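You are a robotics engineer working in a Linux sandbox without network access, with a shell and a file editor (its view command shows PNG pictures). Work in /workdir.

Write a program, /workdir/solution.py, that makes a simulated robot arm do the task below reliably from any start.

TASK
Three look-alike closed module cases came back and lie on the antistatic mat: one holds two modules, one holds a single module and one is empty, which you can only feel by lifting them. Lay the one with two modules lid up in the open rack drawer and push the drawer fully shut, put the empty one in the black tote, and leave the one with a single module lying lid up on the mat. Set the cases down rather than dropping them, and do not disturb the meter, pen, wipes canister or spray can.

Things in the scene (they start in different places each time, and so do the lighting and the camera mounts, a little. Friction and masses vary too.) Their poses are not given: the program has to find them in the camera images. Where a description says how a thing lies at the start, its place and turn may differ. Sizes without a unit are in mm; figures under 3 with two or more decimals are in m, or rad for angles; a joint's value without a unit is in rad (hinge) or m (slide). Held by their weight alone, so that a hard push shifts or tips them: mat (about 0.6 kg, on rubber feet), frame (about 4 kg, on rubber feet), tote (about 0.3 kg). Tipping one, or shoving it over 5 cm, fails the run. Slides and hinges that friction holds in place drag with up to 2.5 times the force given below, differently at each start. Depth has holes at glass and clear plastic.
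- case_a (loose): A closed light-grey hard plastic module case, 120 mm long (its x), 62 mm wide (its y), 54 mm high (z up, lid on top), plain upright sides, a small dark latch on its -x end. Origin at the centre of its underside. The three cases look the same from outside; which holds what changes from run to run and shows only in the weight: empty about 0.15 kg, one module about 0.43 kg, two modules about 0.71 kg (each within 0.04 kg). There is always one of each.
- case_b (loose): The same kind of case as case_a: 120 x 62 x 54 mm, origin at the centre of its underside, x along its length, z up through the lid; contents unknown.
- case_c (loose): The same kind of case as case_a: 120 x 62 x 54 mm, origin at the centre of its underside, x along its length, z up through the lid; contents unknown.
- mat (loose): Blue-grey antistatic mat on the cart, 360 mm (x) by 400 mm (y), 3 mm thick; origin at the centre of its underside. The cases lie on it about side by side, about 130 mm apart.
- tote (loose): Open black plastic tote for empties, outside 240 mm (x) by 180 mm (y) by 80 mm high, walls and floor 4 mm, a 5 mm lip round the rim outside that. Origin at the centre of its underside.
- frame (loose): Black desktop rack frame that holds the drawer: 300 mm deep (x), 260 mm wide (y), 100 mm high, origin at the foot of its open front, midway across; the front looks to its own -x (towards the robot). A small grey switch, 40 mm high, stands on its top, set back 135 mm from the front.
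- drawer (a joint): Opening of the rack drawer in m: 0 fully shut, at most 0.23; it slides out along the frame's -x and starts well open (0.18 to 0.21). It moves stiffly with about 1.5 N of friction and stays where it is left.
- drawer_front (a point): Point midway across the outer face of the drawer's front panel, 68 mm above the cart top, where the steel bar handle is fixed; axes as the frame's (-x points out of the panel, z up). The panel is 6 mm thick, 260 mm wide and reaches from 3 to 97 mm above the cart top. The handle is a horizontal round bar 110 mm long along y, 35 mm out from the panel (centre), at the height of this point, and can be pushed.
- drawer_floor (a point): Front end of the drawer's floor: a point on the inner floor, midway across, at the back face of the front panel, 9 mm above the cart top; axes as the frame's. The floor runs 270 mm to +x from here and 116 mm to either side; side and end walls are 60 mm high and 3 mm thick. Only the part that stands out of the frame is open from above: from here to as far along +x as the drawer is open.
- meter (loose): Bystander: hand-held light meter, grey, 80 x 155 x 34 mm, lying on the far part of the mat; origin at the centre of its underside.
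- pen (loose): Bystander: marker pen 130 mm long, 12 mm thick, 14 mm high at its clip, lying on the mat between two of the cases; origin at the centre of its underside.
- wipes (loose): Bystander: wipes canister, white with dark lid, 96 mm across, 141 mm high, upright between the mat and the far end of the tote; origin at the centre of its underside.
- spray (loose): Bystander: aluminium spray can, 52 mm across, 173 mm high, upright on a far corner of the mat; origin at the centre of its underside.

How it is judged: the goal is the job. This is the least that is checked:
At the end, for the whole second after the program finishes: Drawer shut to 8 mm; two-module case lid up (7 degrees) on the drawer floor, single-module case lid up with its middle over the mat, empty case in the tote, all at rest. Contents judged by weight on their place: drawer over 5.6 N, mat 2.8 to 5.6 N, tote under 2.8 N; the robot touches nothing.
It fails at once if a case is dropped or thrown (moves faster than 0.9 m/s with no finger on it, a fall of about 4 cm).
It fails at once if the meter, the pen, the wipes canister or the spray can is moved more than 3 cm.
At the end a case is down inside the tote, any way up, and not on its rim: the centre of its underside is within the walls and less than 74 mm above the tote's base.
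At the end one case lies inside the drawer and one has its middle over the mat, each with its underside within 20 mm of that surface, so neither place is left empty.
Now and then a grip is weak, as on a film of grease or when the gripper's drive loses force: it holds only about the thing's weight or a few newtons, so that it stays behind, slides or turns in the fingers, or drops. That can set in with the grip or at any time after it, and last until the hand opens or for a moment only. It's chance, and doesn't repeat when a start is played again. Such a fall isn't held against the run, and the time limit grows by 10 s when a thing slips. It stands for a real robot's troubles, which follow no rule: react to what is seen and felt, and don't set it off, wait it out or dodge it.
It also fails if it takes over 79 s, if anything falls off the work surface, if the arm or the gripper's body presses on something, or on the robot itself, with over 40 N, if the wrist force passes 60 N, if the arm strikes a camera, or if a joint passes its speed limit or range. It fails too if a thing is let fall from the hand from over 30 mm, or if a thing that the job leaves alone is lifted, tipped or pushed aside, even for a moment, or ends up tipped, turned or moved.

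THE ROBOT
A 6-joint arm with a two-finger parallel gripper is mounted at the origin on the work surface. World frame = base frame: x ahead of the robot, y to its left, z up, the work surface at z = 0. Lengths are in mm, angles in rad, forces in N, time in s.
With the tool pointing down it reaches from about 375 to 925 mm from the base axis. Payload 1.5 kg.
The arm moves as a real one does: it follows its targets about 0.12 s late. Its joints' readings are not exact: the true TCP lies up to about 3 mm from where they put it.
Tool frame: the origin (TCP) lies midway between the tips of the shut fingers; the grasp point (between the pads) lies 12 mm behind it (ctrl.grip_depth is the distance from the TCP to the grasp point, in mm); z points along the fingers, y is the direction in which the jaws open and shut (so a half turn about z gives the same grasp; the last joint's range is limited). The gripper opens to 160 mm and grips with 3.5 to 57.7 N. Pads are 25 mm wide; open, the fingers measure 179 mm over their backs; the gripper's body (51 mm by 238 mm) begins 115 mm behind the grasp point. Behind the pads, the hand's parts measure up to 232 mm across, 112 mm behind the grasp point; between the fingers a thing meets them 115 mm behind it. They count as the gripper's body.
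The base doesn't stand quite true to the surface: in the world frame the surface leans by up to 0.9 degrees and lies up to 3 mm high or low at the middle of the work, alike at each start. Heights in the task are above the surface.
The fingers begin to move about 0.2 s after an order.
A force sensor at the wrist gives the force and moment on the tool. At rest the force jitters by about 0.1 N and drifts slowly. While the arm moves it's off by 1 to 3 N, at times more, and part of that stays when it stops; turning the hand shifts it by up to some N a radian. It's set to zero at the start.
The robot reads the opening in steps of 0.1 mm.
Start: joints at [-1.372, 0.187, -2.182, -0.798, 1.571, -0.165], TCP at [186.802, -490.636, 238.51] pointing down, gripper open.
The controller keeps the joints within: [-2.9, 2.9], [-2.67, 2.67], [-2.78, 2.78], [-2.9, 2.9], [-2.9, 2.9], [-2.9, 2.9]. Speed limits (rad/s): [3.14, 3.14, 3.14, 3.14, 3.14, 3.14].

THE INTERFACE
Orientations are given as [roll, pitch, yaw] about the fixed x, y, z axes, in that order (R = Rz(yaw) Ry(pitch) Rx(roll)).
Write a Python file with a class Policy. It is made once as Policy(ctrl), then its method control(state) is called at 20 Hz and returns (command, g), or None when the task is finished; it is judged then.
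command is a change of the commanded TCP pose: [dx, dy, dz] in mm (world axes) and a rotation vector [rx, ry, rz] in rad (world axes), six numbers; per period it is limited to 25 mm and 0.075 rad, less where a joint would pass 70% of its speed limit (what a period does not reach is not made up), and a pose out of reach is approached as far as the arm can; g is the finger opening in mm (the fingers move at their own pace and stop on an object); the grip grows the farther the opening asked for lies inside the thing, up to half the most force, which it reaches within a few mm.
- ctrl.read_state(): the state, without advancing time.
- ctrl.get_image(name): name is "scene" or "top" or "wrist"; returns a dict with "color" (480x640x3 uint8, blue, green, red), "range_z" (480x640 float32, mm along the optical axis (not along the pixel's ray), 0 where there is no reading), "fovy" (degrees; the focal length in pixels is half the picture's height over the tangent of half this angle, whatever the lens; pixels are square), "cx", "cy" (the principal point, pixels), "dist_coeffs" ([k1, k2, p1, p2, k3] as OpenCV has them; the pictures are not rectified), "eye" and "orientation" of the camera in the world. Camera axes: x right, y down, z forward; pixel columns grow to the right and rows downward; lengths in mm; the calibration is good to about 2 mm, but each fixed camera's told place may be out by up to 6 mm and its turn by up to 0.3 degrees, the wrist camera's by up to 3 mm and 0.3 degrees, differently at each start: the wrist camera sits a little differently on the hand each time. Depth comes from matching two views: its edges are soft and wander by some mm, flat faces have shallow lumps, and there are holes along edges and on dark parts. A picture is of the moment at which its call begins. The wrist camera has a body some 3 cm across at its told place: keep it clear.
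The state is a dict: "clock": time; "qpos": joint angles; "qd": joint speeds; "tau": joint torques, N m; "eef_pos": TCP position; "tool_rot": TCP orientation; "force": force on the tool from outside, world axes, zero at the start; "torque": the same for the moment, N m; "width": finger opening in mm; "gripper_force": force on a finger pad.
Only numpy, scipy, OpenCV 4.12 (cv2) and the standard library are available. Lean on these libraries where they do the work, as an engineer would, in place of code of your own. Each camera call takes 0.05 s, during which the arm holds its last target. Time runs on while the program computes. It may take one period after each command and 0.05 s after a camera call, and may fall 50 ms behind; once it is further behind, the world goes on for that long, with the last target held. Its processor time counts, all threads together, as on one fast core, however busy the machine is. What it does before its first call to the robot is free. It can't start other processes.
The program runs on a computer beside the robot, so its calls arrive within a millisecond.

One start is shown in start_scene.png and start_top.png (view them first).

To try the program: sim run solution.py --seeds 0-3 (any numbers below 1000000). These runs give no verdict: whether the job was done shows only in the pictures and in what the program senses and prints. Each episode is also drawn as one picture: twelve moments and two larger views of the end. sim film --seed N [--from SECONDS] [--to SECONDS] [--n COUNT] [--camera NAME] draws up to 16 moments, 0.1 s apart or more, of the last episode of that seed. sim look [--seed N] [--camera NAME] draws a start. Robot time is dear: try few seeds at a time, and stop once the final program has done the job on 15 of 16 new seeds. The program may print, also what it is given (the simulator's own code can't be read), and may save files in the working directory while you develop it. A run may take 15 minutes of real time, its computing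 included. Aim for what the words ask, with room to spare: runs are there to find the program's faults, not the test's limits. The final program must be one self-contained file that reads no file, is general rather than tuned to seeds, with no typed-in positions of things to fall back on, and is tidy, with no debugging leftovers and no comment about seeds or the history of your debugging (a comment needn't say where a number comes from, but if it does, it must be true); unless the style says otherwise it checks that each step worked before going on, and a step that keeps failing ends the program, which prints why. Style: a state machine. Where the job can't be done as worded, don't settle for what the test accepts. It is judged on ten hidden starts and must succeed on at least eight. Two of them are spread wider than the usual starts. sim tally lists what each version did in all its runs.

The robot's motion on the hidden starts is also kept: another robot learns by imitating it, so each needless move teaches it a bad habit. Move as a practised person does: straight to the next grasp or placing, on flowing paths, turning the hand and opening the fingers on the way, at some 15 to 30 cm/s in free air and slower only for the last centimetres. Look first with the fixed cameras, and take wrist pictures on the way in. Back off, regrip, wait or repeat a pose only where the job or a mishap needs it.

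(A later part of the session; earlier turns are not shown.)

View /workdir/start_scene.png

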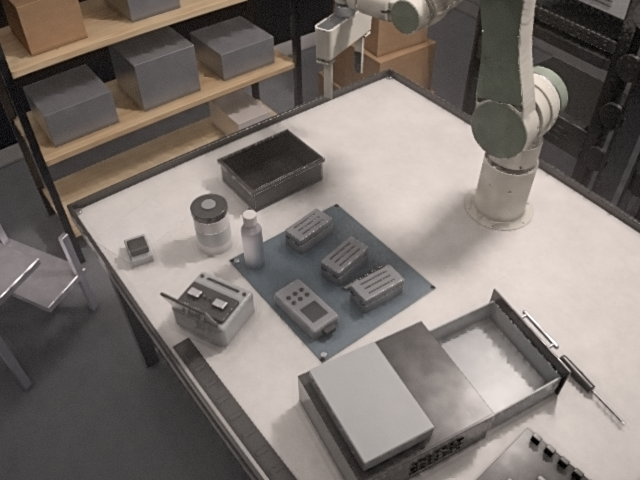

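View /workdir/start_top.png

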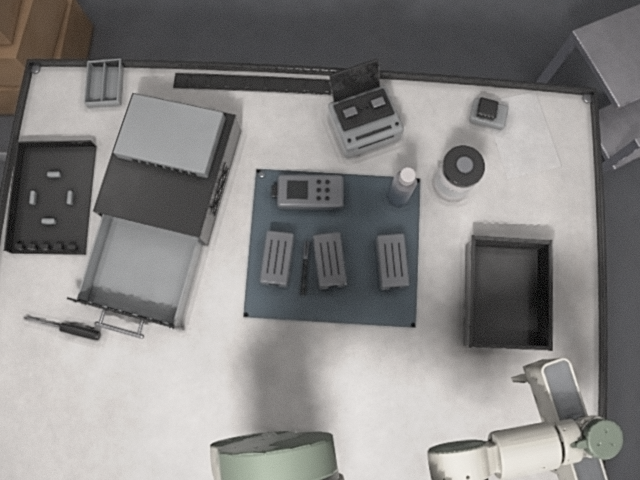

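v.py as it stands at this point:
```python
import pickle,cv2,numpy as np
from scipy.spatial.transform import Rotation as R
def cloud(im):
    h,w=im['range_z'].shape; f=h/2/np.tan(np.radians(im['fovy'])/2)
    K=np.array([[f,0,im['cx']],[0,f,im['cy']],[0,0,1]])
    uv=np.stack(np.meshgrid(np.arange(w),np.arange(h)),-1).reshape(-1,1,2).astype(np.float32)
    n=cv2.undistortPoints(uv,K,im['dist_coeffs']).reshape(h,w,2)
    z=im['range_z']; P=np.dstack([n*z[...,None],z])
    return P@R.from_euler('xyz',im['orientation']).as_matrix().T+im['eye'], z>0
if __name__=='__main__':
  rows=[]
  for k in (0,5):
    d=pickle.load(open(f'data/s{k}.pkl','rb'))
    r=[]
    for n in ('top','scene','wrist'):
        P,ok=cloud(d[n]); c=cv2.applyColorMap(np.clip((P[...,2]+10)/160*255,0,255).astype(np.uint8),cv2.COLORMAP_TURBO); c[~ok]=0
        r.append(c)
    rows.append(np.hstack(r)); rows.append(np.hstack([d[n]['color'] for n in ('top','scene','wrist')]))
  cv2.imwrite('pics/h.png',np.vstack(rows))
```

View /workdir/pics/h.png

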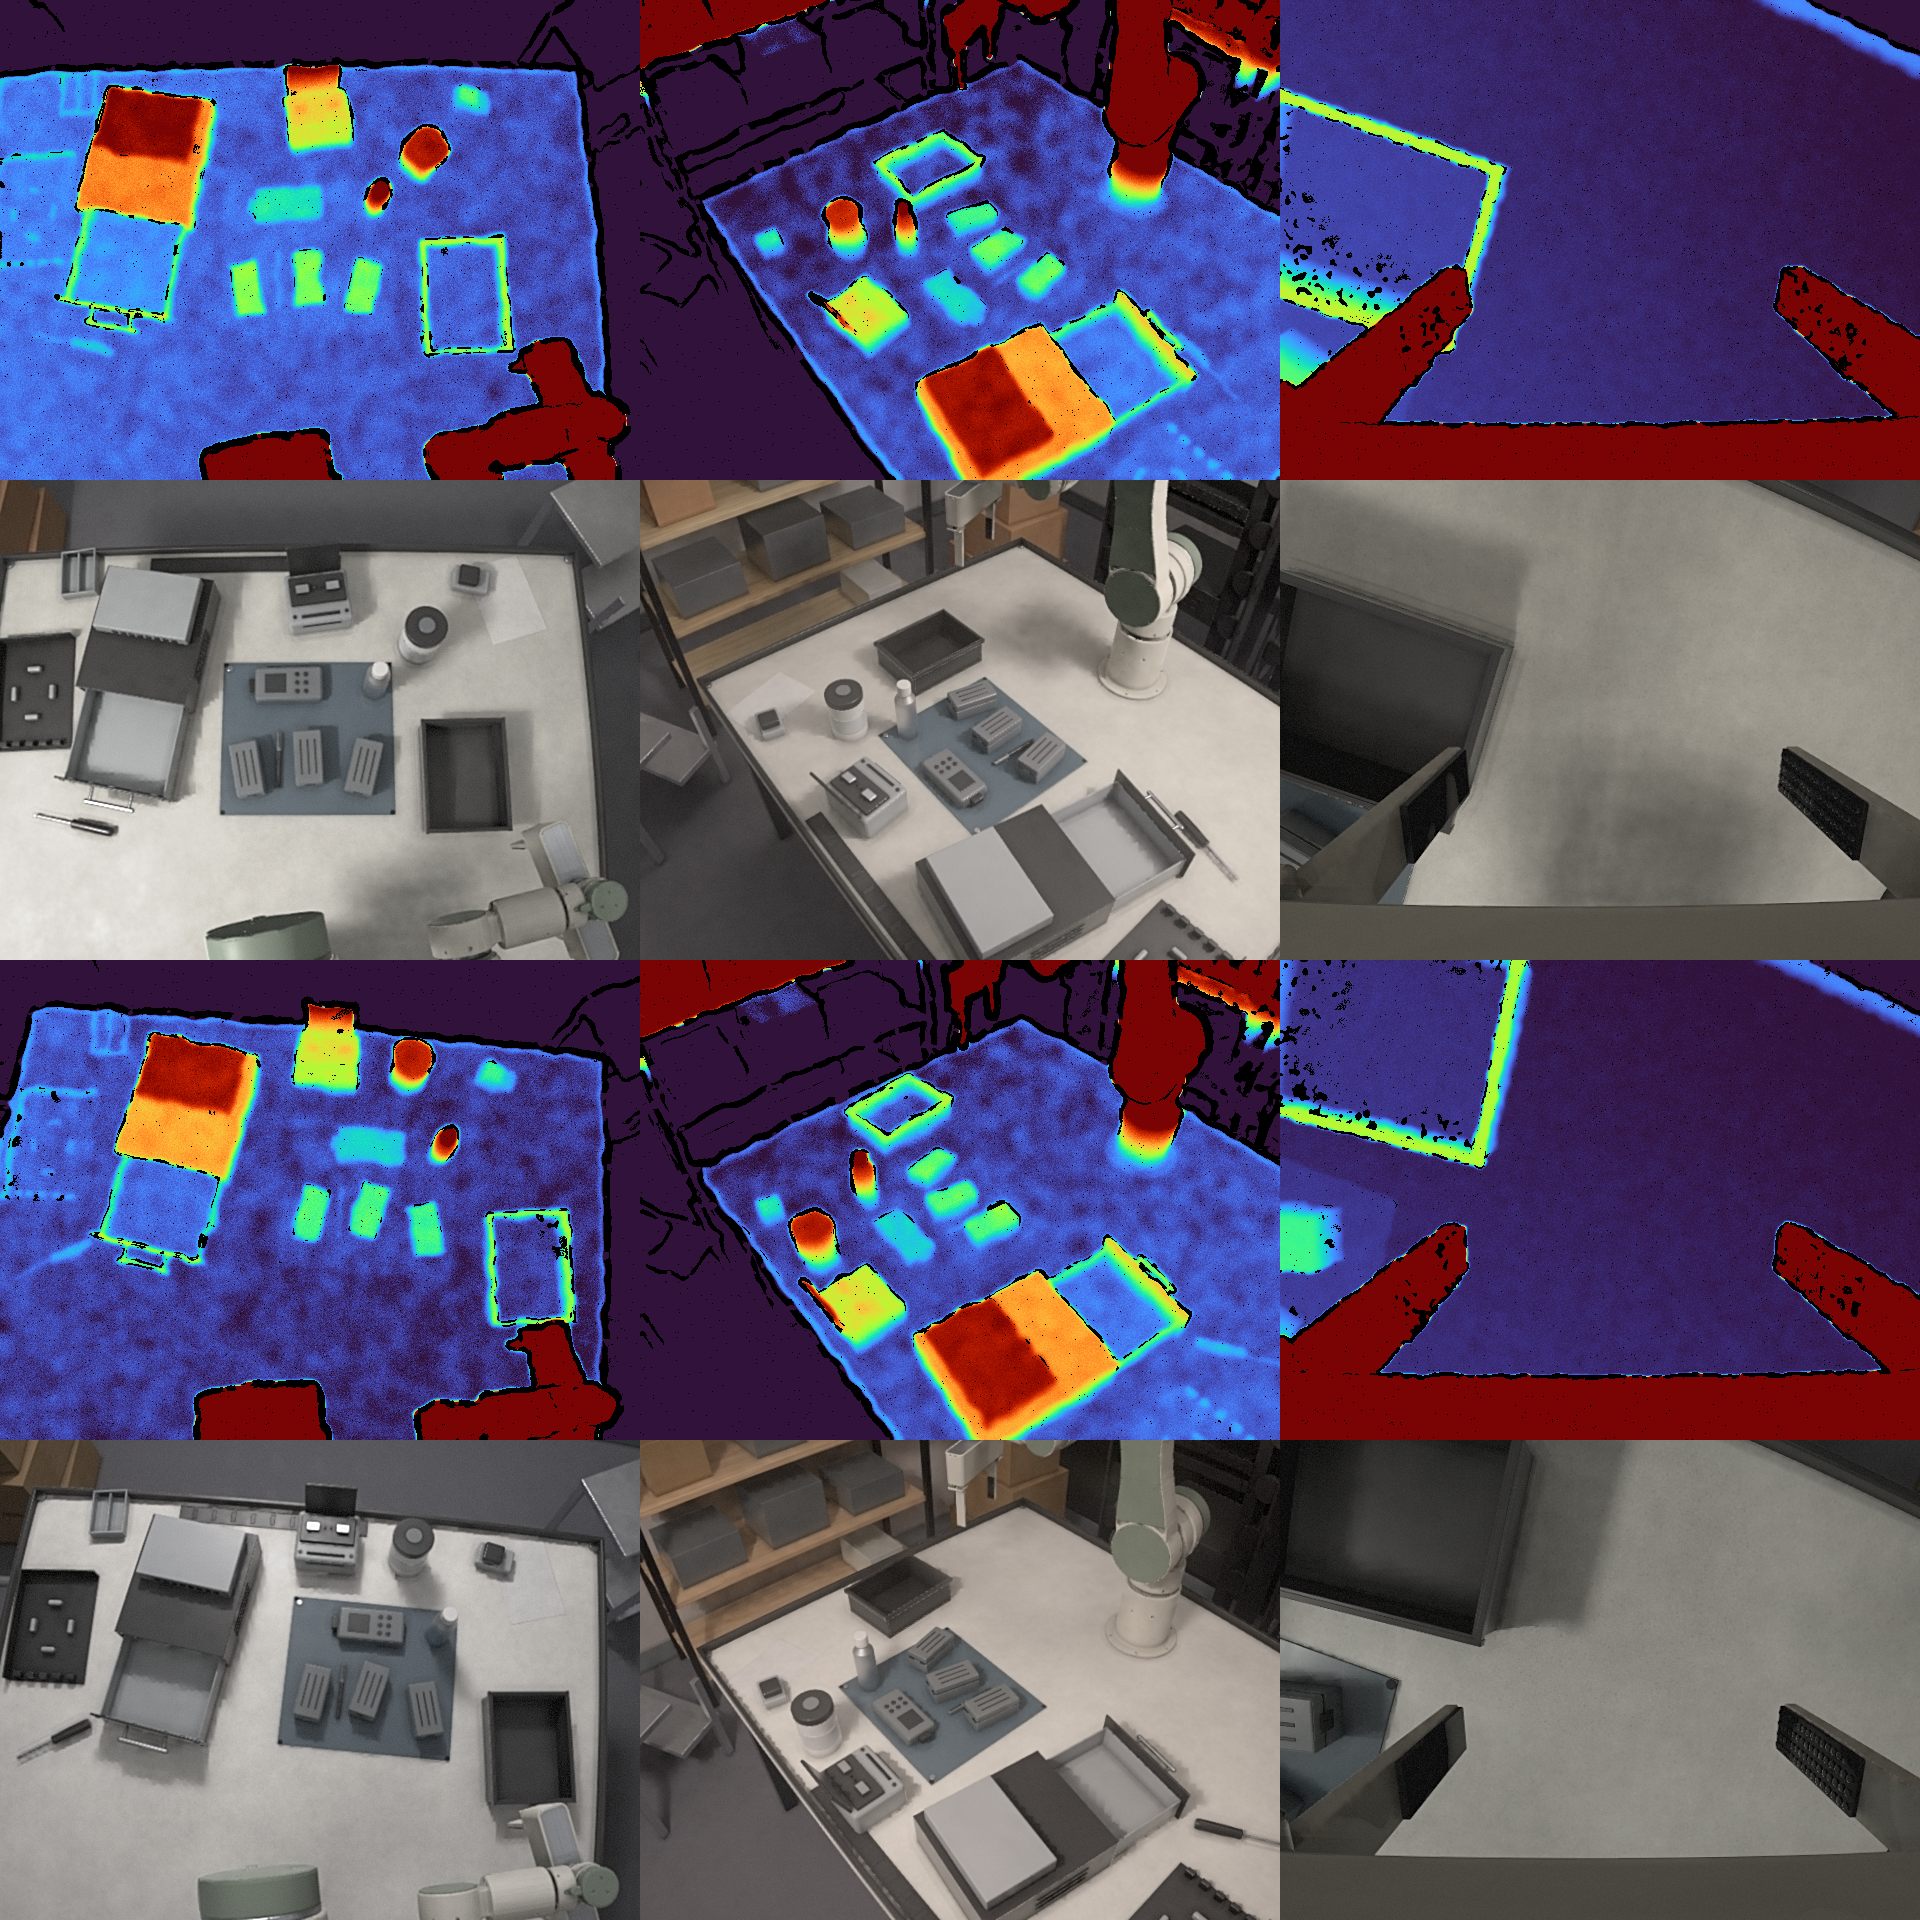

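```bash
cd /workdir; cat > p.py <<'E'
import pickle,cv2,numpy as np,time
from v import cloud
from scipy.optimize import least_squares
def plane(P,ok):
    Q=P[::6,::6][ok[::6,::6]]; Q=Q[(abs(Q[:,2])<35)&(np.hypot(Q[:,0],Q[:,1])<950)]
    A=np.c_[Q[:,:2],np.ones(len(Q))]; k=np.ones(len(Q),bool)
    for t in (12,6,4,4,4):
        c=np.linalg.lstsq(A[k],Q[k,2],rcond=None)[0]; k=abs(A@c-Q[:,2])<t
    return c
out=[]
for k in range(12):
    d=pickle.load(open(f'data/s{k}.pkl','rb'))
    s=''
    for n in ('scene','wrist','top'):
        P,ok=cloud(d[n]); c=plane(P,ok); s+=f' {n} {np.degrees(c[:2]).round(2)} {c@[550,0,1]:.1f} {c@[250,-550,1]:.1f}'
    print(k,s, np.std((d['top']['range_z']-d['top2']['range_z'])[350:400,200:400].clip(-20,20)))
    h=P[...,2]-P[...,:2]@c[:2]-c[2]
    Q=P[ok];H=h[ok]; i=((1100-Q[:,0])/3).astype(int); j=((750-Q[:,1])/3).astype(int); m=(i>=0)&(i<300)&(j>=0)&(j<500)
    G=np.full((300,500),-99.); np.maximum.at(G,(i[m],j[m]),H[m])
    im=cv2.applyColorMap(np.clip((G+10)/160*255,0,255).astype(np.uint8),cv2.COLORMAP_TURBO); im[G==-99]=0
    out.append(im)
cv2.imwrite('pics/h.png',np.vstack([np.hstack(out[r*3:r*3+3]) for r in range(4)]))
E
python3 p.py
```

View /workdir/pics/h.png

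```text
0  scene [-0.07  0.57] 2.4 -2.7 wrist [0.62 0.71] 4.6 -5.4 top [0.2 0.5] 8.7 2.9 4.5789413
1  scene [0.22 0.7 ] -5.9 -13.9 wrist [0.26 0.46] 1.4 -4.3 top [0.53 0.47] -1.1 -8.4 4.6038284
2  scene [0.29 0.26] 3.9 -0.1 wrist [0.5  0.62] 5.1 -3.5 top [0.26 0.21] 1.6 -1.8 4.670467
3  scene [0.25 0.45] -9.4 -15.0 wrist [0.54 0.57] 3.0 -5.3 top [0.21 0.67] -9.7 -17.2 4.700071
4  scene [0.09 0.42] 4.4 -0.1 wrist [0.4  0.66] 1.6 -6.9 top [0.17 0.38] -3.6 -8.2 4.726442
5  scene [0.1 0.4] 3.2 -1.2 wrist [0.46 0.5 ] 0.5 -6.7 top [0.44 0.34] 0.6 -5.0 4.606146
6  scene [0.41 0.35] -0.4 -5.9 wrist [0.35 0.6 ] 3.1 -4.5 top [0.4  0.14] 4.6 1.1 4.5719237
7  scene [0.42 0.11] -0.3 -3.6 wrist [0.27 0.51] 0.8 -5.5 top [0.33 0.44] 5.2 -0.8 4.530765
8  scene [0.01 0.27] -2.2 -4.8 wrist [0.3  0.47] 1.4 -4.7 top [0.31 0.47] 0.0 -6.1 4.6053147
9  scene [0.4  0.46] -5.6 -12.1 wrist [0.65 0.55] 1.2 -7.5 top [0.21 0.62] -1.6 -8.6 4.775798
10  scene [0.04 0.34] 2.0 -1.4 wrist [0.25 0.39] -0.5 -5.6 top [0.07 0.31] -2.1 -5.5 4.7255406
11  scene [0.29 0.52] -5.6 -12.1 wrist [0.61 0.26] 2.4 -3.3 top [0.29 0.33] -2.5 -7.2 4.6958466
```

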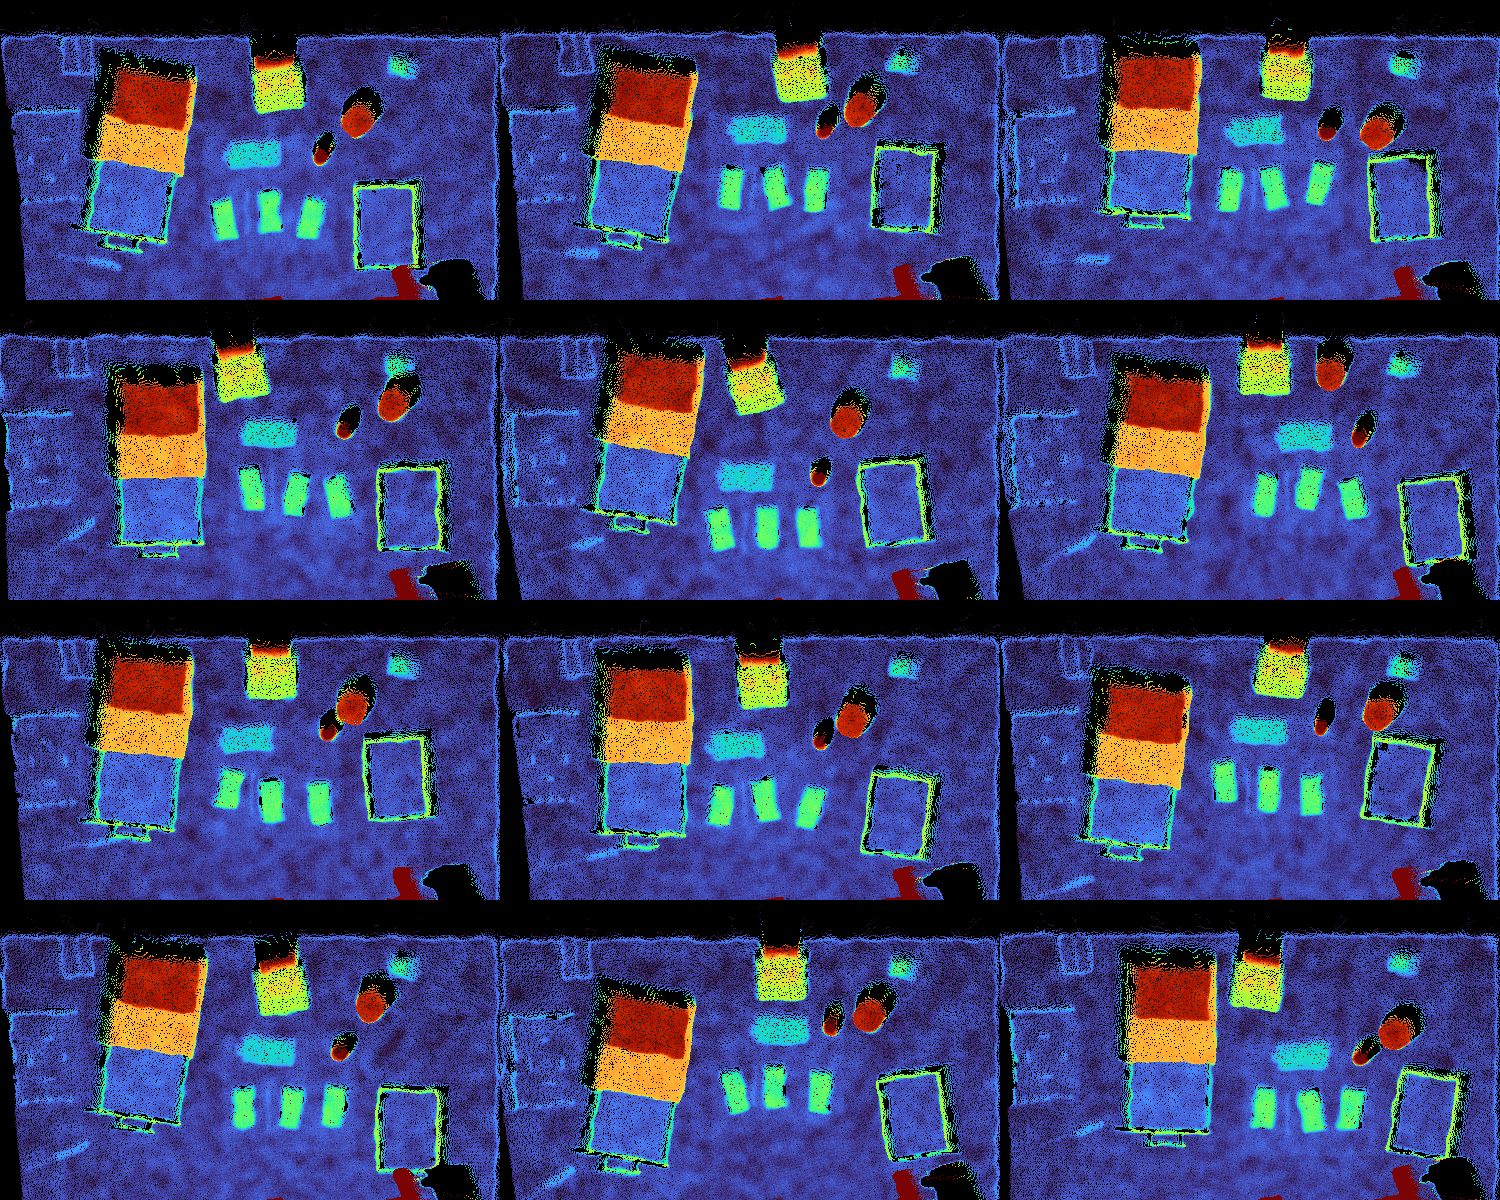

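```bash
cd /workdir; cat > solution.py <<'E'
"""Sort three look-alike module cases by weight: drawer, mat and tote."""
from collections import deque
from dataclasses import dataclass

import cv2
import numpy as np
from scipy import ndimage, optimize
from scipy.spatial.transform import Rotation

cv2.setNumThreads(1)

PERIOD = 0.05
CASE_L, CASE_W, CASE_H = 120.0, 62.0, 54.0
MAT_H, TOTE_FLOOR, DRAWER_FLOOR = 3.0, 4.0, 9.0
PANEL_T, HANDLE_OUT, HANDLE_H = 6.0, 35.0, 68.0
GRIP_DEPTH = 30.0
OPEN, SHUT_ON_CASE = 88.0, 48.0
FAST, NEAR, CREEP = 270.0, 120.0, 20.0
TURN = 1.0


def down(x, y, z, yaw):
    return np.array([x, y, z, np.pi, 0.0, yaw])


def rotation(pose):
    return Rotation.from_euler("xyz", pose[3:])


def heading(yaw):
    return np.array([np.cos(yaw), np.sin(yaw)])


def to_world(pose2d, points):
    c, s = heading(pose2d[2])
    return np.asarray(points) @ np.array([[c, s], [-s, c]]) + pose2d[:2]


def to_local(pose2d, points):
    c, s = heading(pose2d[2])
    return (np.asarray(points) - pose2d[:2]) @ np.array([[c, -s], [s, c]])


def half_turn(angle, about=0.0):
    return about + (angle - about + np.pi / 2) % np.pi - np.pi / 2


class Camera:
    def __init__(self, ctrl, name, stride):
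        self.ctrl, self.name, self.stride, self.rays = ctrl, name, stride, None

    def points(self):
        image = self.ctrl.get_image(self.name)
        depth = image["range_z"][::self.stride, ::self.stride].ravel()
        if self.rays is None:
            rows, cols = image["range_z"].shape
            f = rows / 2 / np.tan(np.radians(image["fovy"]) / 2)
            matrix = np.array([[f, 0, image["cx"]], [0, f, image["cy"]], [0, 0, 1]])
            v, u = np.mgrid[:rows:self.stride, :cols:self.stride].astype(np.float32)
            flat = cv2.undistortPoints(np.dstack([u, v]).reshape(-1, 1, 2), matrix,
                                       np.asarray(image["dist_coeffs"]))
            self.rays = np.c_[flat[:, 0], np.ones(len(flat), np.float32)]
        seen = depth > 0
        turn = Rotation.from_euler("xyz", image["orientation"]).as_matrix()
        return (self.rays[seen] * depth[seen, None]) @ turn.T + image["eye"]


def fit_plane(points, tolerances):
    design = np.c_[points[:, :2], np.ones(len(points))]
    keep = np.ones(len(points), bool)
    for tolerance in tolerances:
        plane = np.linalg.lstsq(design[keep], points[keep, 2], rcond=None)[0]
        keep = np.abs(design @ plane - points[:, 2]) < tolerance
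    return plane


def plane_z(plane, xy):
    return np.asarray(xy)[..., :2] @ plane[:2] + plane[2]


class HeightMap:
    CELL = 4.0
    CORNER = np.array([100.0, -800.0])
    SHAPE = (250, 400)

    def __init__(self, points):
        near = points[::23]
        near = near[(np.abs(near[:, 2]) < 35) & (np.hypot(near[:, 0], near[:, 1]) < 950)]
        self.surface = fit_plane(near, (12, 6, 5, 5, 5))
        height = points[:, 2] - plane_z(self.surface, points)
        cell = np.rint((points[:, :2] - self.CORNER) / self.CELL).astype(int)
        keep = (cell >= 0).all(1) & (cell < self.SHAPE).all(1) & (height > -20) & (height < 200)
        grid = np.full(self.SHAPE, -np.inf)
        np.maximum.at(grid, tuple(cell[keep].T), height[keep])
        self.height = np.where(np.isfinite(grid), grid, np.nan)
        self.xy = np.stack(np.indices(self.SHAPE), -1) * self.CELL + self.CORNER

    def find(self, band, shape, reach, yaws, count=1):
        inside = (self.height > band[0]) & (self.height < band[1])
        votes = np.where(inside, 1.0, np.where(np.isnan(self.height), 0.0, -1.0)).astype(np.float32)
        votes = cv2.GaussianBlur(votes, (0, 0), 1.0)
        coarse = np.ascontiguousarray(votes[::2, ::2])
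        n = int(reach / (2 * self.CELL))
        patch = np.stack(np.mgrid[-n:n + 1, -n:n + 1], -1) * 2 * self.CELL
        scores = np.array([cv2.filter2D(coarse, -1, shape(to_local([0, 0, yaw], patch)).astype(np.float32),
                                        borderType=cv2.BORDER_CONSTANT) for yaw in yaws])
        samples = np.stack(np.mgrid[-2 * n:2 * n + 1, -2 * n:2 * n + 1], -1).reshape(-1, 2) * self.CELL
        weights = shape(samples)
        samples, weights = samples[weights != 0], weights[weights != 0] / np.abs(weights).sum()

        def misfit(pose):
            cells = (to_world(pose, samples) - self.CORNER) / self.CELL
            return -weights @ ndimage.map_coordinates(votes, cells.T, order=1)

        found = []
        for _ in range(count):
            k, i, j = np.unravel_index(scores.argmax(), scores.shape)
            start = np.r_[self.xy[2 * i, 2 * j], yaws[k]]
            best = optimize.minimize(misfit, start, method="Nelder-Mead", options=dict(
                initial_simplex=np.vstack([start, start + np.diag([4, 4, 0.04])]), xatol=0.3, fatol=1e-3))
            found.append((best.x, -best.fun))
            scores[:, max(i - 7, 0):i + 8, max(j - 7, 0):j + 8] = -np.inf
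        return found

    def tallest(self, corners):
        mask = np.zeros(self.SHAPE, np.uint8)
        cells = np.rint((corners - self.CORNER) / self.CELL).astype(np.int32)
        cv2.fillConvexPoly(mask, cv2.convexHull(np.ascontiguousarray(cells[:, ::-1])), 1)
        return np.nan_to_num(self.height[mask > 0]).max(initial=0.0)


def outside(p, length, width):
    return np.maximum(np.abs(p[..., 0]) - length / 2, np.abs(p[..., 1]) - width / 2)


def case_shape(p):
    d = outside(p, CASE_L, CASE_W)
    return 1.0 * (d < 0) - 1.0 * ((d > 0) & (d < 16))


def tote_shape(p):
    d = np.abs(outside(p, 242, 182))
    return 1.0 * (d < 7) - 0.5 * ((d > 12) & (d < 26))


def frame_shape(p):
    """Front 240 mm of the rack frame, about the middle of that part."""
    d = outside(p, 240, 260)
    return 1.0 * (d < 0) * np.where(d > -24, 1, 0.3) - 1.0 * ((d > 0) & (d < 24) & (p[..., 0] < 120))


def find_opening(heights, frame):
    local = to_local(frame, heights.xy)
    side = np.abs(local[..., 1])
    panel = (side > 62) & (side < 102) & (local[..., 0] > -260) & (local[..., 0] < -100) & (heights.height > 50)
    return -np.median(local[panel, 0]) - PANEL_T / 2 if panel.sum() >= 10 else None


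@dataclass
class Face:
    centre: np.ndarray
    axes: np.ndarray
    length: float
    width: float


def flat_face(points, xy, low, high):
    points = points[(np.abs(points[:, 0] - xy[0]) < 110) & (np.abs(points[:, 1] - xy[1]) < 110)]
    seed = points[(np.hypot(*(points[:, :2] - xy).T) < 18) & (points[:, 2] > low) & (points[:, 2] < high)]
    if len(seed) < 20:
        return None
    plane = fit_plane(seed, (6, 3, 3))
    cell, size = 2.5, 90
    cells = np.rint((points[:, :2] - xy) / cell).astype(int) + size // 2
    for _ in range(2):
        level = np.abs(points[:, 2] - plane_z(plane, points)) < 5
        mask = np.zeros((size, size), np.uint8)
        mask[tuple(cells[level].T)] = 1
        mask = cv2.morphologyEx(mask, cv2.MORPH_CLOSE, np.ones((3, 3), np.uint8))
        mask = ndimage.binary_fill_holes(mask).astype(np.uint8)
        mask = cv2.morphologyEx(mask, cv2.MORPH_OPEN, cv2.getStructuringElement(cv2.MORPH_ELLIPSE, (7, 7)))
        labels = cv2.connectedComponents(mask)[1]
        if not labels[size // 2, size // 2]:
            return None
        mask = labels == labels[size // 2, size // 2]
        plane = fit_plane(points[level & mask[tuple(cells.T)]], (2.5, 2.5))
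    patch = (np.argwhere(mask) - size // 2) * cell + xy
    patch = np.c_[patch, plane_z(plane, patch)]
    spread, axes = np.linalg.eigh(np.cov(patch.T))
    normal, along = axes[:, 0] * np.sign(axes[2, 0]), axes[:, 2]
    return Face(patch.mean(0), np.c_[along, np.cross(normal, along), normal], *np.sqrt(12 * spread[:0:-1]))


class Path:
    WINDOW = np.hanning(10)[1:-1] / np.hanning(10).sum()

    def __init__(self, pose):
        self.halt(pose)

    def halt(self, pose):
        self.pose, self.end = pose.copy(), pose.copy()
        self.ahead = deque()
        self.recent = deque([self.pose] * len(self.WINDOW), len(self.WINDOW))

    def add(self, pose, speed):
        change = pose - self.end
        seconds = max(np.linalg.norm(change[:3]) / speed, np.linalg.norm(change[3:]) / TURN)
        self.ahead.extend(np.linspace(self.end, pose, int(np.ceil(seconds / PERIOD)) + 1)[1:])
        self.end = pose.copy()

    def done(self):
        return not self.ahead and np.allclose(self.pose, self.end, atol=0.02)

    def step(self):
        self.recent.append(self.ahead.popleft() if self.ahead else self.recent[-1])
        self.pose = self.WINDOW @ np.array(self.recent)
        return self.pose


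@dataclass
class Case:
    spot: np.ndarray
    kind: str = None
    placed: bool = False


class Policy:
    def __init__(self, ctrl):
        self.ctrl = ctrl
        self.top, self.wrist = Camera(ctrl, "top", 1), Camera(ctrl, "wrist", 2)
        self.state = ctrl.read_state()
        start = np.r_[self.state["eef_pos"], self.state["tool_rot"]]
        start[3] %= 2 * np.pi
        self.path, self.sent = Path(start), start
        self.fingers = self.state["width"]
        self.forces = deque(maxlen=6)
        self.machine = self.run()

    def control(self, state):
        self.state = state
        self.forces.append(state["force"])
        if next(self.machine, "end") == "end":
            return None
        pose = self.path.step()
        command = np.r_[pose[:3] - self.sent[:3], (rotation(pose) * rotation(self.sent).inv()).as_rotvec()]
        self.sent = pose
        return command, self.fingers

    def run(self):
        step = self.survey
        while step:
            self.name = step.__name__
            print(f"{self.state['clock']:.2f} {step.__name__}")
            step = yield from step()

    def wait(self, seconds):
        for _ in range(round(seconds / PERIOD)):
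            yield

    def finish_path(self):
        while not self.path.done():
            yield

    def travel_z(self, a, b, hang):
        box = np.array([[1, 1], [1, -1], [-1, 1], [-1, -1]]) * [CASE_L / 2 + 20, OPEN / 2 + 20]
        swept = np.vstack([to_world(p[[0, 1, 5]], box) for p in (a, b)])
        return plane_z(self.surface, (a + b) / 2) + self.map.tallest(swept) + hang + 22

    def survey(self):
        self.map = HeightMap(self.top.points())
        self.surface = self.map.surface.copy()
        yaws = np.radians(np.arange(-48, 49, 8))
        cases = self.map.find((35, 75), case_shape, 92, np.radians(np.arange(-90, 90, 15)), 3)
        (self.tote, a), = self.map.find((45, 100), tote_shape, 192, yaws)
        (frame, b), = self.map.find((80, 160), frame_shape, 216, yaws)
        self.frame = np.r_[to_world(frame, [-120, 0]), frame[2]]
        self.opening = find_opening(self.map, self.frame)
        print(cases, self.tote, a, self.frame, b, self.opening)
        self.cases = [Case(np.r_[p[:2], half_turn(p[2])]) for p, _ in sorted(cases, key=lambda c: c[0][1])]
        self.surface[2] = 0 - self.surface[:2] @ self.cases[1].spot[:2]
        self.registered = False
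        yield
        return self.choose

    def choose(self):
        yield from ()
        todo = [c for c in self.cases if not c.placed]
        if len(todo) == 1:
            todo[0].kind, = {"empty", "single", "double"} - {c.kind for c in self.cases if c.placed}
            if todo[0].kind == "single":
                todo = []
        if not todo:
            return self.leave
        self.case = min(todo, key=lambda c: np.linalg.norm(c.spot[:2] - self.path.end[:2]))
        return self.reach

    def leave(self):
        self.path.add(self.path.end + [0, 0, 30, 0, 0, 0], NEAR)
        yield from self.finish_path()

    def reach(self):
        x, y, yaw = self.case.spot
        lid = plane_z(self.surface, [x, y]) + MAT_H + CASE_H
        above = down(x, y, lid + 55, yaw)
        z = self.travel_z(self.path.end, above, 0)
        if self.path.end[2] < z:
            self.path.add(np.r_[self.path.end[:2], z, self.path.end[3:]], FAST)
        self.path.add(down(x, y, max(z, above[2]), yaw), FAST)
        self.path.add(down(x, y, lid + 20, yaw), NEAR)
        while np.linalg.norm(self.state["eef_pos"][:2] - [x, y]) > 12 and self.path.ahead:
            if self.state["eef_pos"][2] > lid + 20:
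                self.fingers = OPEN
            yield
        self.fingers = OPEN
        face = flat_face(self.wrist.points(), np.array([x, y]), lid - 20, lid + 20)
        yaw2 = half_turn(np.arctan2(face.axes[1, 0], face.axes[0, 0]), yaw)
        print("face", (face.centre - [x, y, lid]).round(1), np.degrees(yaw2 - yaw).round(1), face.length, face.width, face.axes[:, 2].round(3), self.state["eef_pos"] - [x, y, lid])
        if not self.registered:
            self.registered = True
            shift = face.centre - [x, y, lid]
            for pose in [self.tote, self.frame] + [c.spot for c in self.cases]:
                pose[:2] += shift[:2]
            self.surface[2] += shift[2]
        self.case.spot = np.r_[face.centre[:2], yaw2]
        self.path.ahead.clear()
        self.path.end = self.path.recent[-1]
        self.path.add(down(*face.centre[:2], face.centre[2] + 15, yaw2), NEAR)
        self.grasp = down(*face.centre[:2], face.centre[2] - GRIP_DEPTH, yaw2)
        self.path.add(self.grasp, NEAR)
        yield from self.finish_path()
        return self.grip

    def grip(self):
        yield from self.wait(0.3)
        self.tare = np.mean(list(self.forces)[-3:], 0)
        self.fingers = SHUT_ON_CASE
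        yield from self.wait(0.8)
        return self.weigh

    def weigh(self):
        self.path.add(self.grasp + [0, 0, 15, 0, 0, 0], 60)
        yield from self.finish_path()
        yield from self.wait(0.8)
        self.weight = (self.tare - np.mean(self.forces, 0))[2]
        face = flat_face(self.wrist.points(), self.state["eef_pos"][:2], self.grasp[2], self.grasp[2] + 80)
        print("weight", self.weight, self.state["width"], self.state["gripper_force"], face and (face.centre - self.state["eef_pos"], face.axes[:, 2], face.length, face.width))
        self.case.kind = "empty" if self.weight < 2.8 else "single" if self.weight < 5.6 else "double"
        return self.carry

    def carry(self):
        hang = CASE_H - GRIP_DEPTH
        if self.case.kind == "single":
            self.target = self.grasp
        else:
            if self.case.kind == "empty":
                xy, yaw, floor = self.tote[:2], self.tote[2], TOTE_FLOOR
            else:
                xy, yaw, floor = to_world(self.frame, [-self.opening / 2, 0]), self.frame[2], DRAWER_FLOOR
            self.target = down(*xy, plane_z(self.surface, xy) + floor + hang, yaw)
            z = self.travel_z(self.grasp, self.target, hang)
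            for pose in (self.grasp, self.target):
                self.path.add(np.r_[pose[:2], z, pose[3:]], FAST)
        self.path.add(self.target + [0, 0, 7, 0, 0, 0], 180)
        while self.path.ahead:
            yield
        return self.set_down

    def set_down(self):
        self.path.add(self.target - [0, 0, 8, 0, 0, 0], CREEP)
        while not self.path.done():
            if self.state["force"][2] - self.tare[2] > 4:
                break
            yield
        print("touch", self.state["eef_pos"] - self.target[:3], self.state["force"] - self.tare)
        self.path.halt(np.r_[self.path.pose[:2], self.state["eef_pos"][2], self.path.pose[3:]])
        self.fingers = OPEN
        yield from self.wait(0.6)
        self.case.placed = True
        self.path.add(self.path.end + [0, 0, 45, 0, 0, 0], 180)
        return self.shut if self.case.kind == "double" else self.choose

    def shut(self):
        def at(opening, h):
            xy = to_world(self.frame, [-opening - PANEL_T - HANDLE_OUT - 5 - 12.5, 0])
            return down(*xy, plane_z(self.surface, xy) + h, self.frame[2])
        self.path.add(np.r_[self.path.end[:2], at(0, 122)[2:]], FAST)
        self.path.add(at(self.opening + 20, 122), FAST)
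        self.path.add(at(self.opening + 20, HANDLE_H - 14), 180)
        self.path.add(at(self.opening - 10, HANDLE_H - 14), 80)
        self.path.add(at(15, HANDLE_H - 14), 150)
        while self.state["eef_pos"][2] < 90:
            yield
        self.fingers = 40
        while self.path.ahead:
            yield
        self.path.add(at(-15, HANDLE_H - 14), CREEP)
        base = np.mean(self.forces, 0)
        while not self.path.done():
            if (base - self.state["force"])[:2] @ heading(self.frame[2]) > 7:
                break
            yield
        print("shut", to_local(self.frame, self.state["eef_pos"][:2]) - to_local(self.frame, at(0, 0)[:2]), self.state["force"] - base)
        self.path.halt(np.r_[self.state["eef_pos"][:2], self.path.pose[2:]])
        self.path.add(at(20, HANDLE_H), NEAR)
        self.path.add(at(25, 100), FAST)
        yield from self.wait(0.6)
        return self.choose
E
cat > devtail.py <<'E'

import pickle as _pk, os as _os, time as _t
_P=Policy
class _C:
    def __init__(s,c,log): s.c=c; s.log=log; s.grip_depth=c.grip_depth
    def read_state(s): return s.c.read_state()
    def get_image(s,n):
        st=s.c.read_state(); im=s.c.get_image(n); s.log['im'].append((n,st,im)); return im
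class Policy(_P):
    def __init__(s,c):
        s.log={'im':[],'st':[]}; super().__init__(_C(c,s.log))
    def control(s,st):
        try: r=super().control(st)
        except Exception:
            import traceback; print(traceback.format_exc()); r=None
        s.log['st'].append(dict(st,name=s.name,cmd=s.sent.copy(),g=s.fingers))
        if r is None:
            s.log['im'].append(('top',st,s.ctrl.c.get_image('top')))
            k=len(_os.listdir('/workdir/logs')); _pk.dump(s.log,open(f'/workdir/logs/{k}.pkl','wb')); print('log',k)
        return r
E
mkdir -p logs; cat > off.py <<'E'
import pickle,time,numpy as np,solution as S
np.set_printoptions(precision=2,suppress=True,linewidth=200)
for k in range(12):
    d=pickle.load(open(f'data/s{k}.pkl','rb'))
    class C:
        def get_image(s,n): return d[n]
        def read_state(s): return d['state']
    p=S.Policy(C()); t=time.process_time(); next(p.survey()); print(time.process_time()-t)
E
python3 off.py
```

```text
[(array([ 442.99, -182.26,   -0.25]), np.float64(0.8309061356185482)), (array([440.03,  76.29,   0.16]), np.float64(0.8338838931402512)), (array([464.87, -59.15,   0.05]), np.float64(0.8211764499225204))] [ 420. -408.    0.] 0.695737753706935 [599.89 333.38  -0.18] 0.7845909726778771 207.72233793054113
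0.581101165
[(array([535.6 , -76.71,   0.22]), np.float64(0.8125886427778546)), (array([534.27,  56.13,  -0.1 ]), np.float64(0.8309539652437461)), (array([ 528.13, -198.76,   -0.09]), np.float64(0.7991633004824835))] [ 533.03 -463.28   -0.06] 0.6263647191304206 [605.25 332.61  -0.16] 0.783079349258404 205.64078842458645
0.5610334510000001
[(array([535.27, -71.06,   0.23]), np.float64(0.8268241305029004)), (array([ 548.82, -208.14,   -0.25]), np.float64(0.8012474078796213)), (array([527.52,  58.4 ,  -0.11]), np.float64(0.8130523463419465))] [ 505.76 -454.67    0.06] 0.6575700971975249 [644.51 290.19  -0.05] 0.7949488921107709 182.16092132321518
0.5220443819999998
[(array([ 508.51, -264.85,    0.2 ]), np.float64(0.7870948395695215)), (array([ 515.65, -138.6 ,   -0.19]), np.float64(0.8177821680525684)), (array([533.24,  -6.86,   0.16]), np.float64(0.7957882749264998))] [ 476. -480.    0.] 0.6382510273575035 [565.71 262.84   0.02] 0.797926924991309 193.19778386135104
0.513672192
[(array([411.61,  87.48,   0.2 ]), np.float64(0.8142876289360934)), (array([ 415.75, -175.3 ,    0.1 ]), np.float64(0.8303068697919909)), (array([416.09, -52.14,  -0.  ]), np.float64(0.8404955215248461))] [ 491.25 -428.67    0.11] 0.6631207311651313 [649.9  310.7   -0.18] 0.807052876815268 201.68264465674068
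0.511683713
[(array([ 533.29, -176.36,   -0.19]), np.float64(0.803115859785331)), (array([ 503.  , -308.61,    0.22]), np.float64(0.796786881998027)), (array([513.69, -46.21,  -0.14]), np.float64(0.8211861637241719))] [ 438.44 -551.13    0.11] 0.5625478221654377 [583.36 279.62  -0.13] 0.805911989318486 192.6781311999257
0.4770594319999999
[(array([532.14,  60.29,  -0.22]), np.float64(0.793557773471836)), (array([ 489.62, -208.58,    0.08]), np.float64(0.8072825484170638)), (array([495.39, -65.38,   0.05]), np.float64(0.7779702638008207))] [ 564.34 -440.08    0.08] 0.6649141729422756 [636.21 324.03  -0.1 ] 0.7900777341435353 212.15983536209984
0.5073431999999993
[(array([ 476.25, -181.82,   -0.28]), np.float64(0.8140801900377256)), (array([497.61, -46.26,   0.19]), np.float64(0.7860838866519801)), (array([482.04,  86.18,  -0.15]), np.float64(0.801365704717507))] [ 453.39 -444.59   -0.13] 0.6720796850155458 [610.3  307.8   -0.02] 0.8150057016759915 207.6343863693739
0.4892844040000002
[(array([ 512.18, -184.18,    0.01]), np.float64(0.836646123161941)), (array([554.65,  75.19,   0.08]), np.float64(0.8195804896300497)), (array([528., -56.,   0.]), np.float64(0.8001046610534436))] [ 555.22 -445.64   -0.16] 0.6650378882092712 [551.72 338.2   -0.13] 0.7912171223696093 182.75337203471213
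0.5087731450000001
[(array([ 475.97, -124.1 ,   -0.15]), np.float64(0.8334245350695101)), (array([476.,  16.,   0.]), np.float64(0.8263909056937)), (array([ 479.94, -252.16,   -0.14]), np.float64(0.810863332761946))] [ 408.08 -475.98   -0.  ] 0.6266858817366637 [645.99 299.54  -0.16] 0.8029059719582746 199.92055929142128
0.5032197329999999
[(array([522.88,  43.92,   0.25]), np.float64(0.8175916528509618)), (array([540., -72.,   0.]), np.float64(0.8013377716803377)), (array([ 522.44, -210.06,   -0.07]), np.float64(0.8147247809095447))] [ 453.83 -493.01    0.15] 0.6439148781123146 [512.39 335.75  -0.17] 0.7806661224250319 184.78883733169852
0.48772315800000055
[(array([ 466.41, -183.92,    0.18]), np.float64(0.7900112925276577)), (array([ 471.48, -302.88,   -0.15]), np.float64(0.7708373071209512)), (array([475.26, -43.2 ,  -0.08]), np.float64(0.812006390927644))] [ 455.93 -525.3    -0.17] 0.5837329209200395 [610.98 236.27  -0.02] 0.8209555267855887 205.48092850221707
0.49805592600000015
```

```bash
cd /workdir; cat solution.py devtail.py > dev.py; sim run dev.py --seeds 0-1; ls pics
```

```text
seed 0: ran (31.24 s, 0.09 s of it while the program computed)
  peaks (forces smoothed over 0.04 s; joint_speed as a share of its limit): {'wrist_N': 26.11, 'joint_speed': 0.3}
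  printed:
    0.00 survey
    [(array([ 4.42993882e+02, -1.82263560e+02, -2.47676006e-01]), np.float64(0.8309061356185482)), (array([4.40033132e+02, 7.62885502e+01, 1.61420840e-01]), np.float64(0.8338838931402512)), (array([ 4.64865629e+02, -5.91472405e+01,  5.34261752e-02]), np.float64(0.8211764499225204))] [ 420. -408.    0.] 0.695737753706935 [ 5.99885053e+02  3.33375897e+02 -1.80862833e-01] 0.7845909726778771 207.72233793054113
    0.19 choose
    0.19 reach
    face [-4.7 -1.  -1.5] 1.5 117.49270274275844 59.32055124476631 [-0.003 -0.015  1.   ] [ -4.18934535  -6.68796027 137.41706317]
    3.59 grip
    4.69 weigh
    weight 7.0763096768905225 61.924 28.769356906414032 (array([-0.98340249,  0.25311203, 29.51117507]), array([ 0.00136219, -0.0115801 ,  0.99993202]), np.float64(118.6534041719865), np.float64(62.592222423650284))
    6.09 carry
    8.84 set_down
    touch [ 2.67923432 -0.98985743 -0.43315016] [-3.28988296 -1.85185001  8.00914838]
    10.29 shut
    shut [-6.21666009 -2.09494154] [-10.55692603  -6.05147412   5.95088304]
    14.94 choose
    14.94 reach
    face [-1.2  1.6  0. ] 1.1 116.5037486517748 60.825026294268646 [ 0.002 -0.011  1.   ] [ 4.1089639   5.54906989 52.81296659]
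    17.14 grip
    18.24 weigh
    weight 4.134755781874363 61.924 28.807847499847412 (array([-1.43881857, -0.71308017, 29.12248693]), array([ 0.00368955, -0.00925894,  0.99995033]), np.float64(117.21645398575731), np.float64(62.20993912041649))
    19.64 carry
    19.74 set_down
    touch [ 0.35919777 -1.57471972  1.40036461] [-5.83921576 -0.97759189  8.93696835]
    20.99 choose
    20.99 reach
    face [-1.   0.5  0.3] 0.7 115.92364153535154 60.36044938711087 [ 0.002 -0.01   1.   ] [-1.29935873  5.53711483 52.06914922]
    23.04 grip
    24.14 weigh
    weight 1.584766269129184 61.924 28.803123235702515 (array([-1.47811726, -0.171346  , 29.07446732]), array([ 0.00116978, -0.01033395,  0.99994592]), np.float64(119.85248102564144), np.float64(62.33655738184751))
    25.54 carry
    27.74 set_down
    touch [ 1.44008375 -2.38177629  1.86133395] [-0.84480222  1.08684168  5.50184453]
    29.04 choose
    29.04 leave
    log 1
seed 1: ran (25.18 s, 0.08 s of it while the program computed)
  peaks (forces smoothed over 0.04 s; joint_speed as a share of its limit): {'wrist_N': 24.01, 'joint_speed': 0.34}
  printed:
    0.00 survey
    [(array([ 5.08513149e+02, -2.64854956e+02,  1.95536218e-01]), np.float64(0.7870948395695215)), (array([ 5.15651154e+02, -1.38601476e+02, -1.92732057e-01]), np.float64(0.8177821680525684)), (array([ 5.33235333e+02, -6.86420403e+00,  1.57237720e-01]), np.float64(0.7957882749264998))] [ 476. -480.    0.] 0.6382510273575035 [5.65713271e+02 2.62838391e+02 2.18629892e-02] 0.797926924991309 193.19778386135104
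    0.18 choose
    0.18 reach
    face [ 2.6 -5.8 -1.9] 3.8 115.19912218764658 58.69085049452227 [ 0.002 -0.01   1.   ] [ -5.51711111  -4.76856013 154.52416907]
    3.73 grip
    4.83 weigh
    weight 1.415791596851494 62.15 28.638624250888824 (array([-0.22553191,  2.95957447, 29.13565985]), array([ 0.00245751, -0.00886514,  0.99995768]), np.float64(113.92115079852633), np.float64(63.396556425415106))
    6.23 carry
    7.93 set_down
    touch [ 1.01153807 -2.01260391  2.33099454] [-4.12701056  3.54588822 12.0473684 ]
    9.18 choose
    9.18 reach
    face [-0.1 -1.1 -0.2] 2.5 117.19955028436493 59.90079848999139 [ 0.   -0.01  1.  ] [  1.87878184 -10.64925323  55.43462213]
    11.98 grip
    13.08 weigh
    weight 7.42565129020656 62.15 28.59330654144287 (array([ 0.54338488,  2.79639175, 28.57223605]), array([ 0.00345811, -0.01079593,  0.99993574]), np.float64(114.35719276685569), np.float64(62.53557120055185))
    14.48 carry
    17.13 set_down
    touch [ 2.6577113  -1.1557054  -0.82711882] [-2.81903997 -0.44689418  6.29877698]
    18.58 shut
    shut [-4.46795198 -1.84111839] [-9.82546933 -4.3550204  13.39580516]
    23.18 choose
    23.18 leave
    log 0
seed 0 drawn, picture: /workdir/pics/film_14_0.png
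seed 1 drawn, picture: /workdir/pics/film_14_1.png
2 run
all_scene.png
all_top.png
film_14_0.png
film_14_1.png
h.png
```

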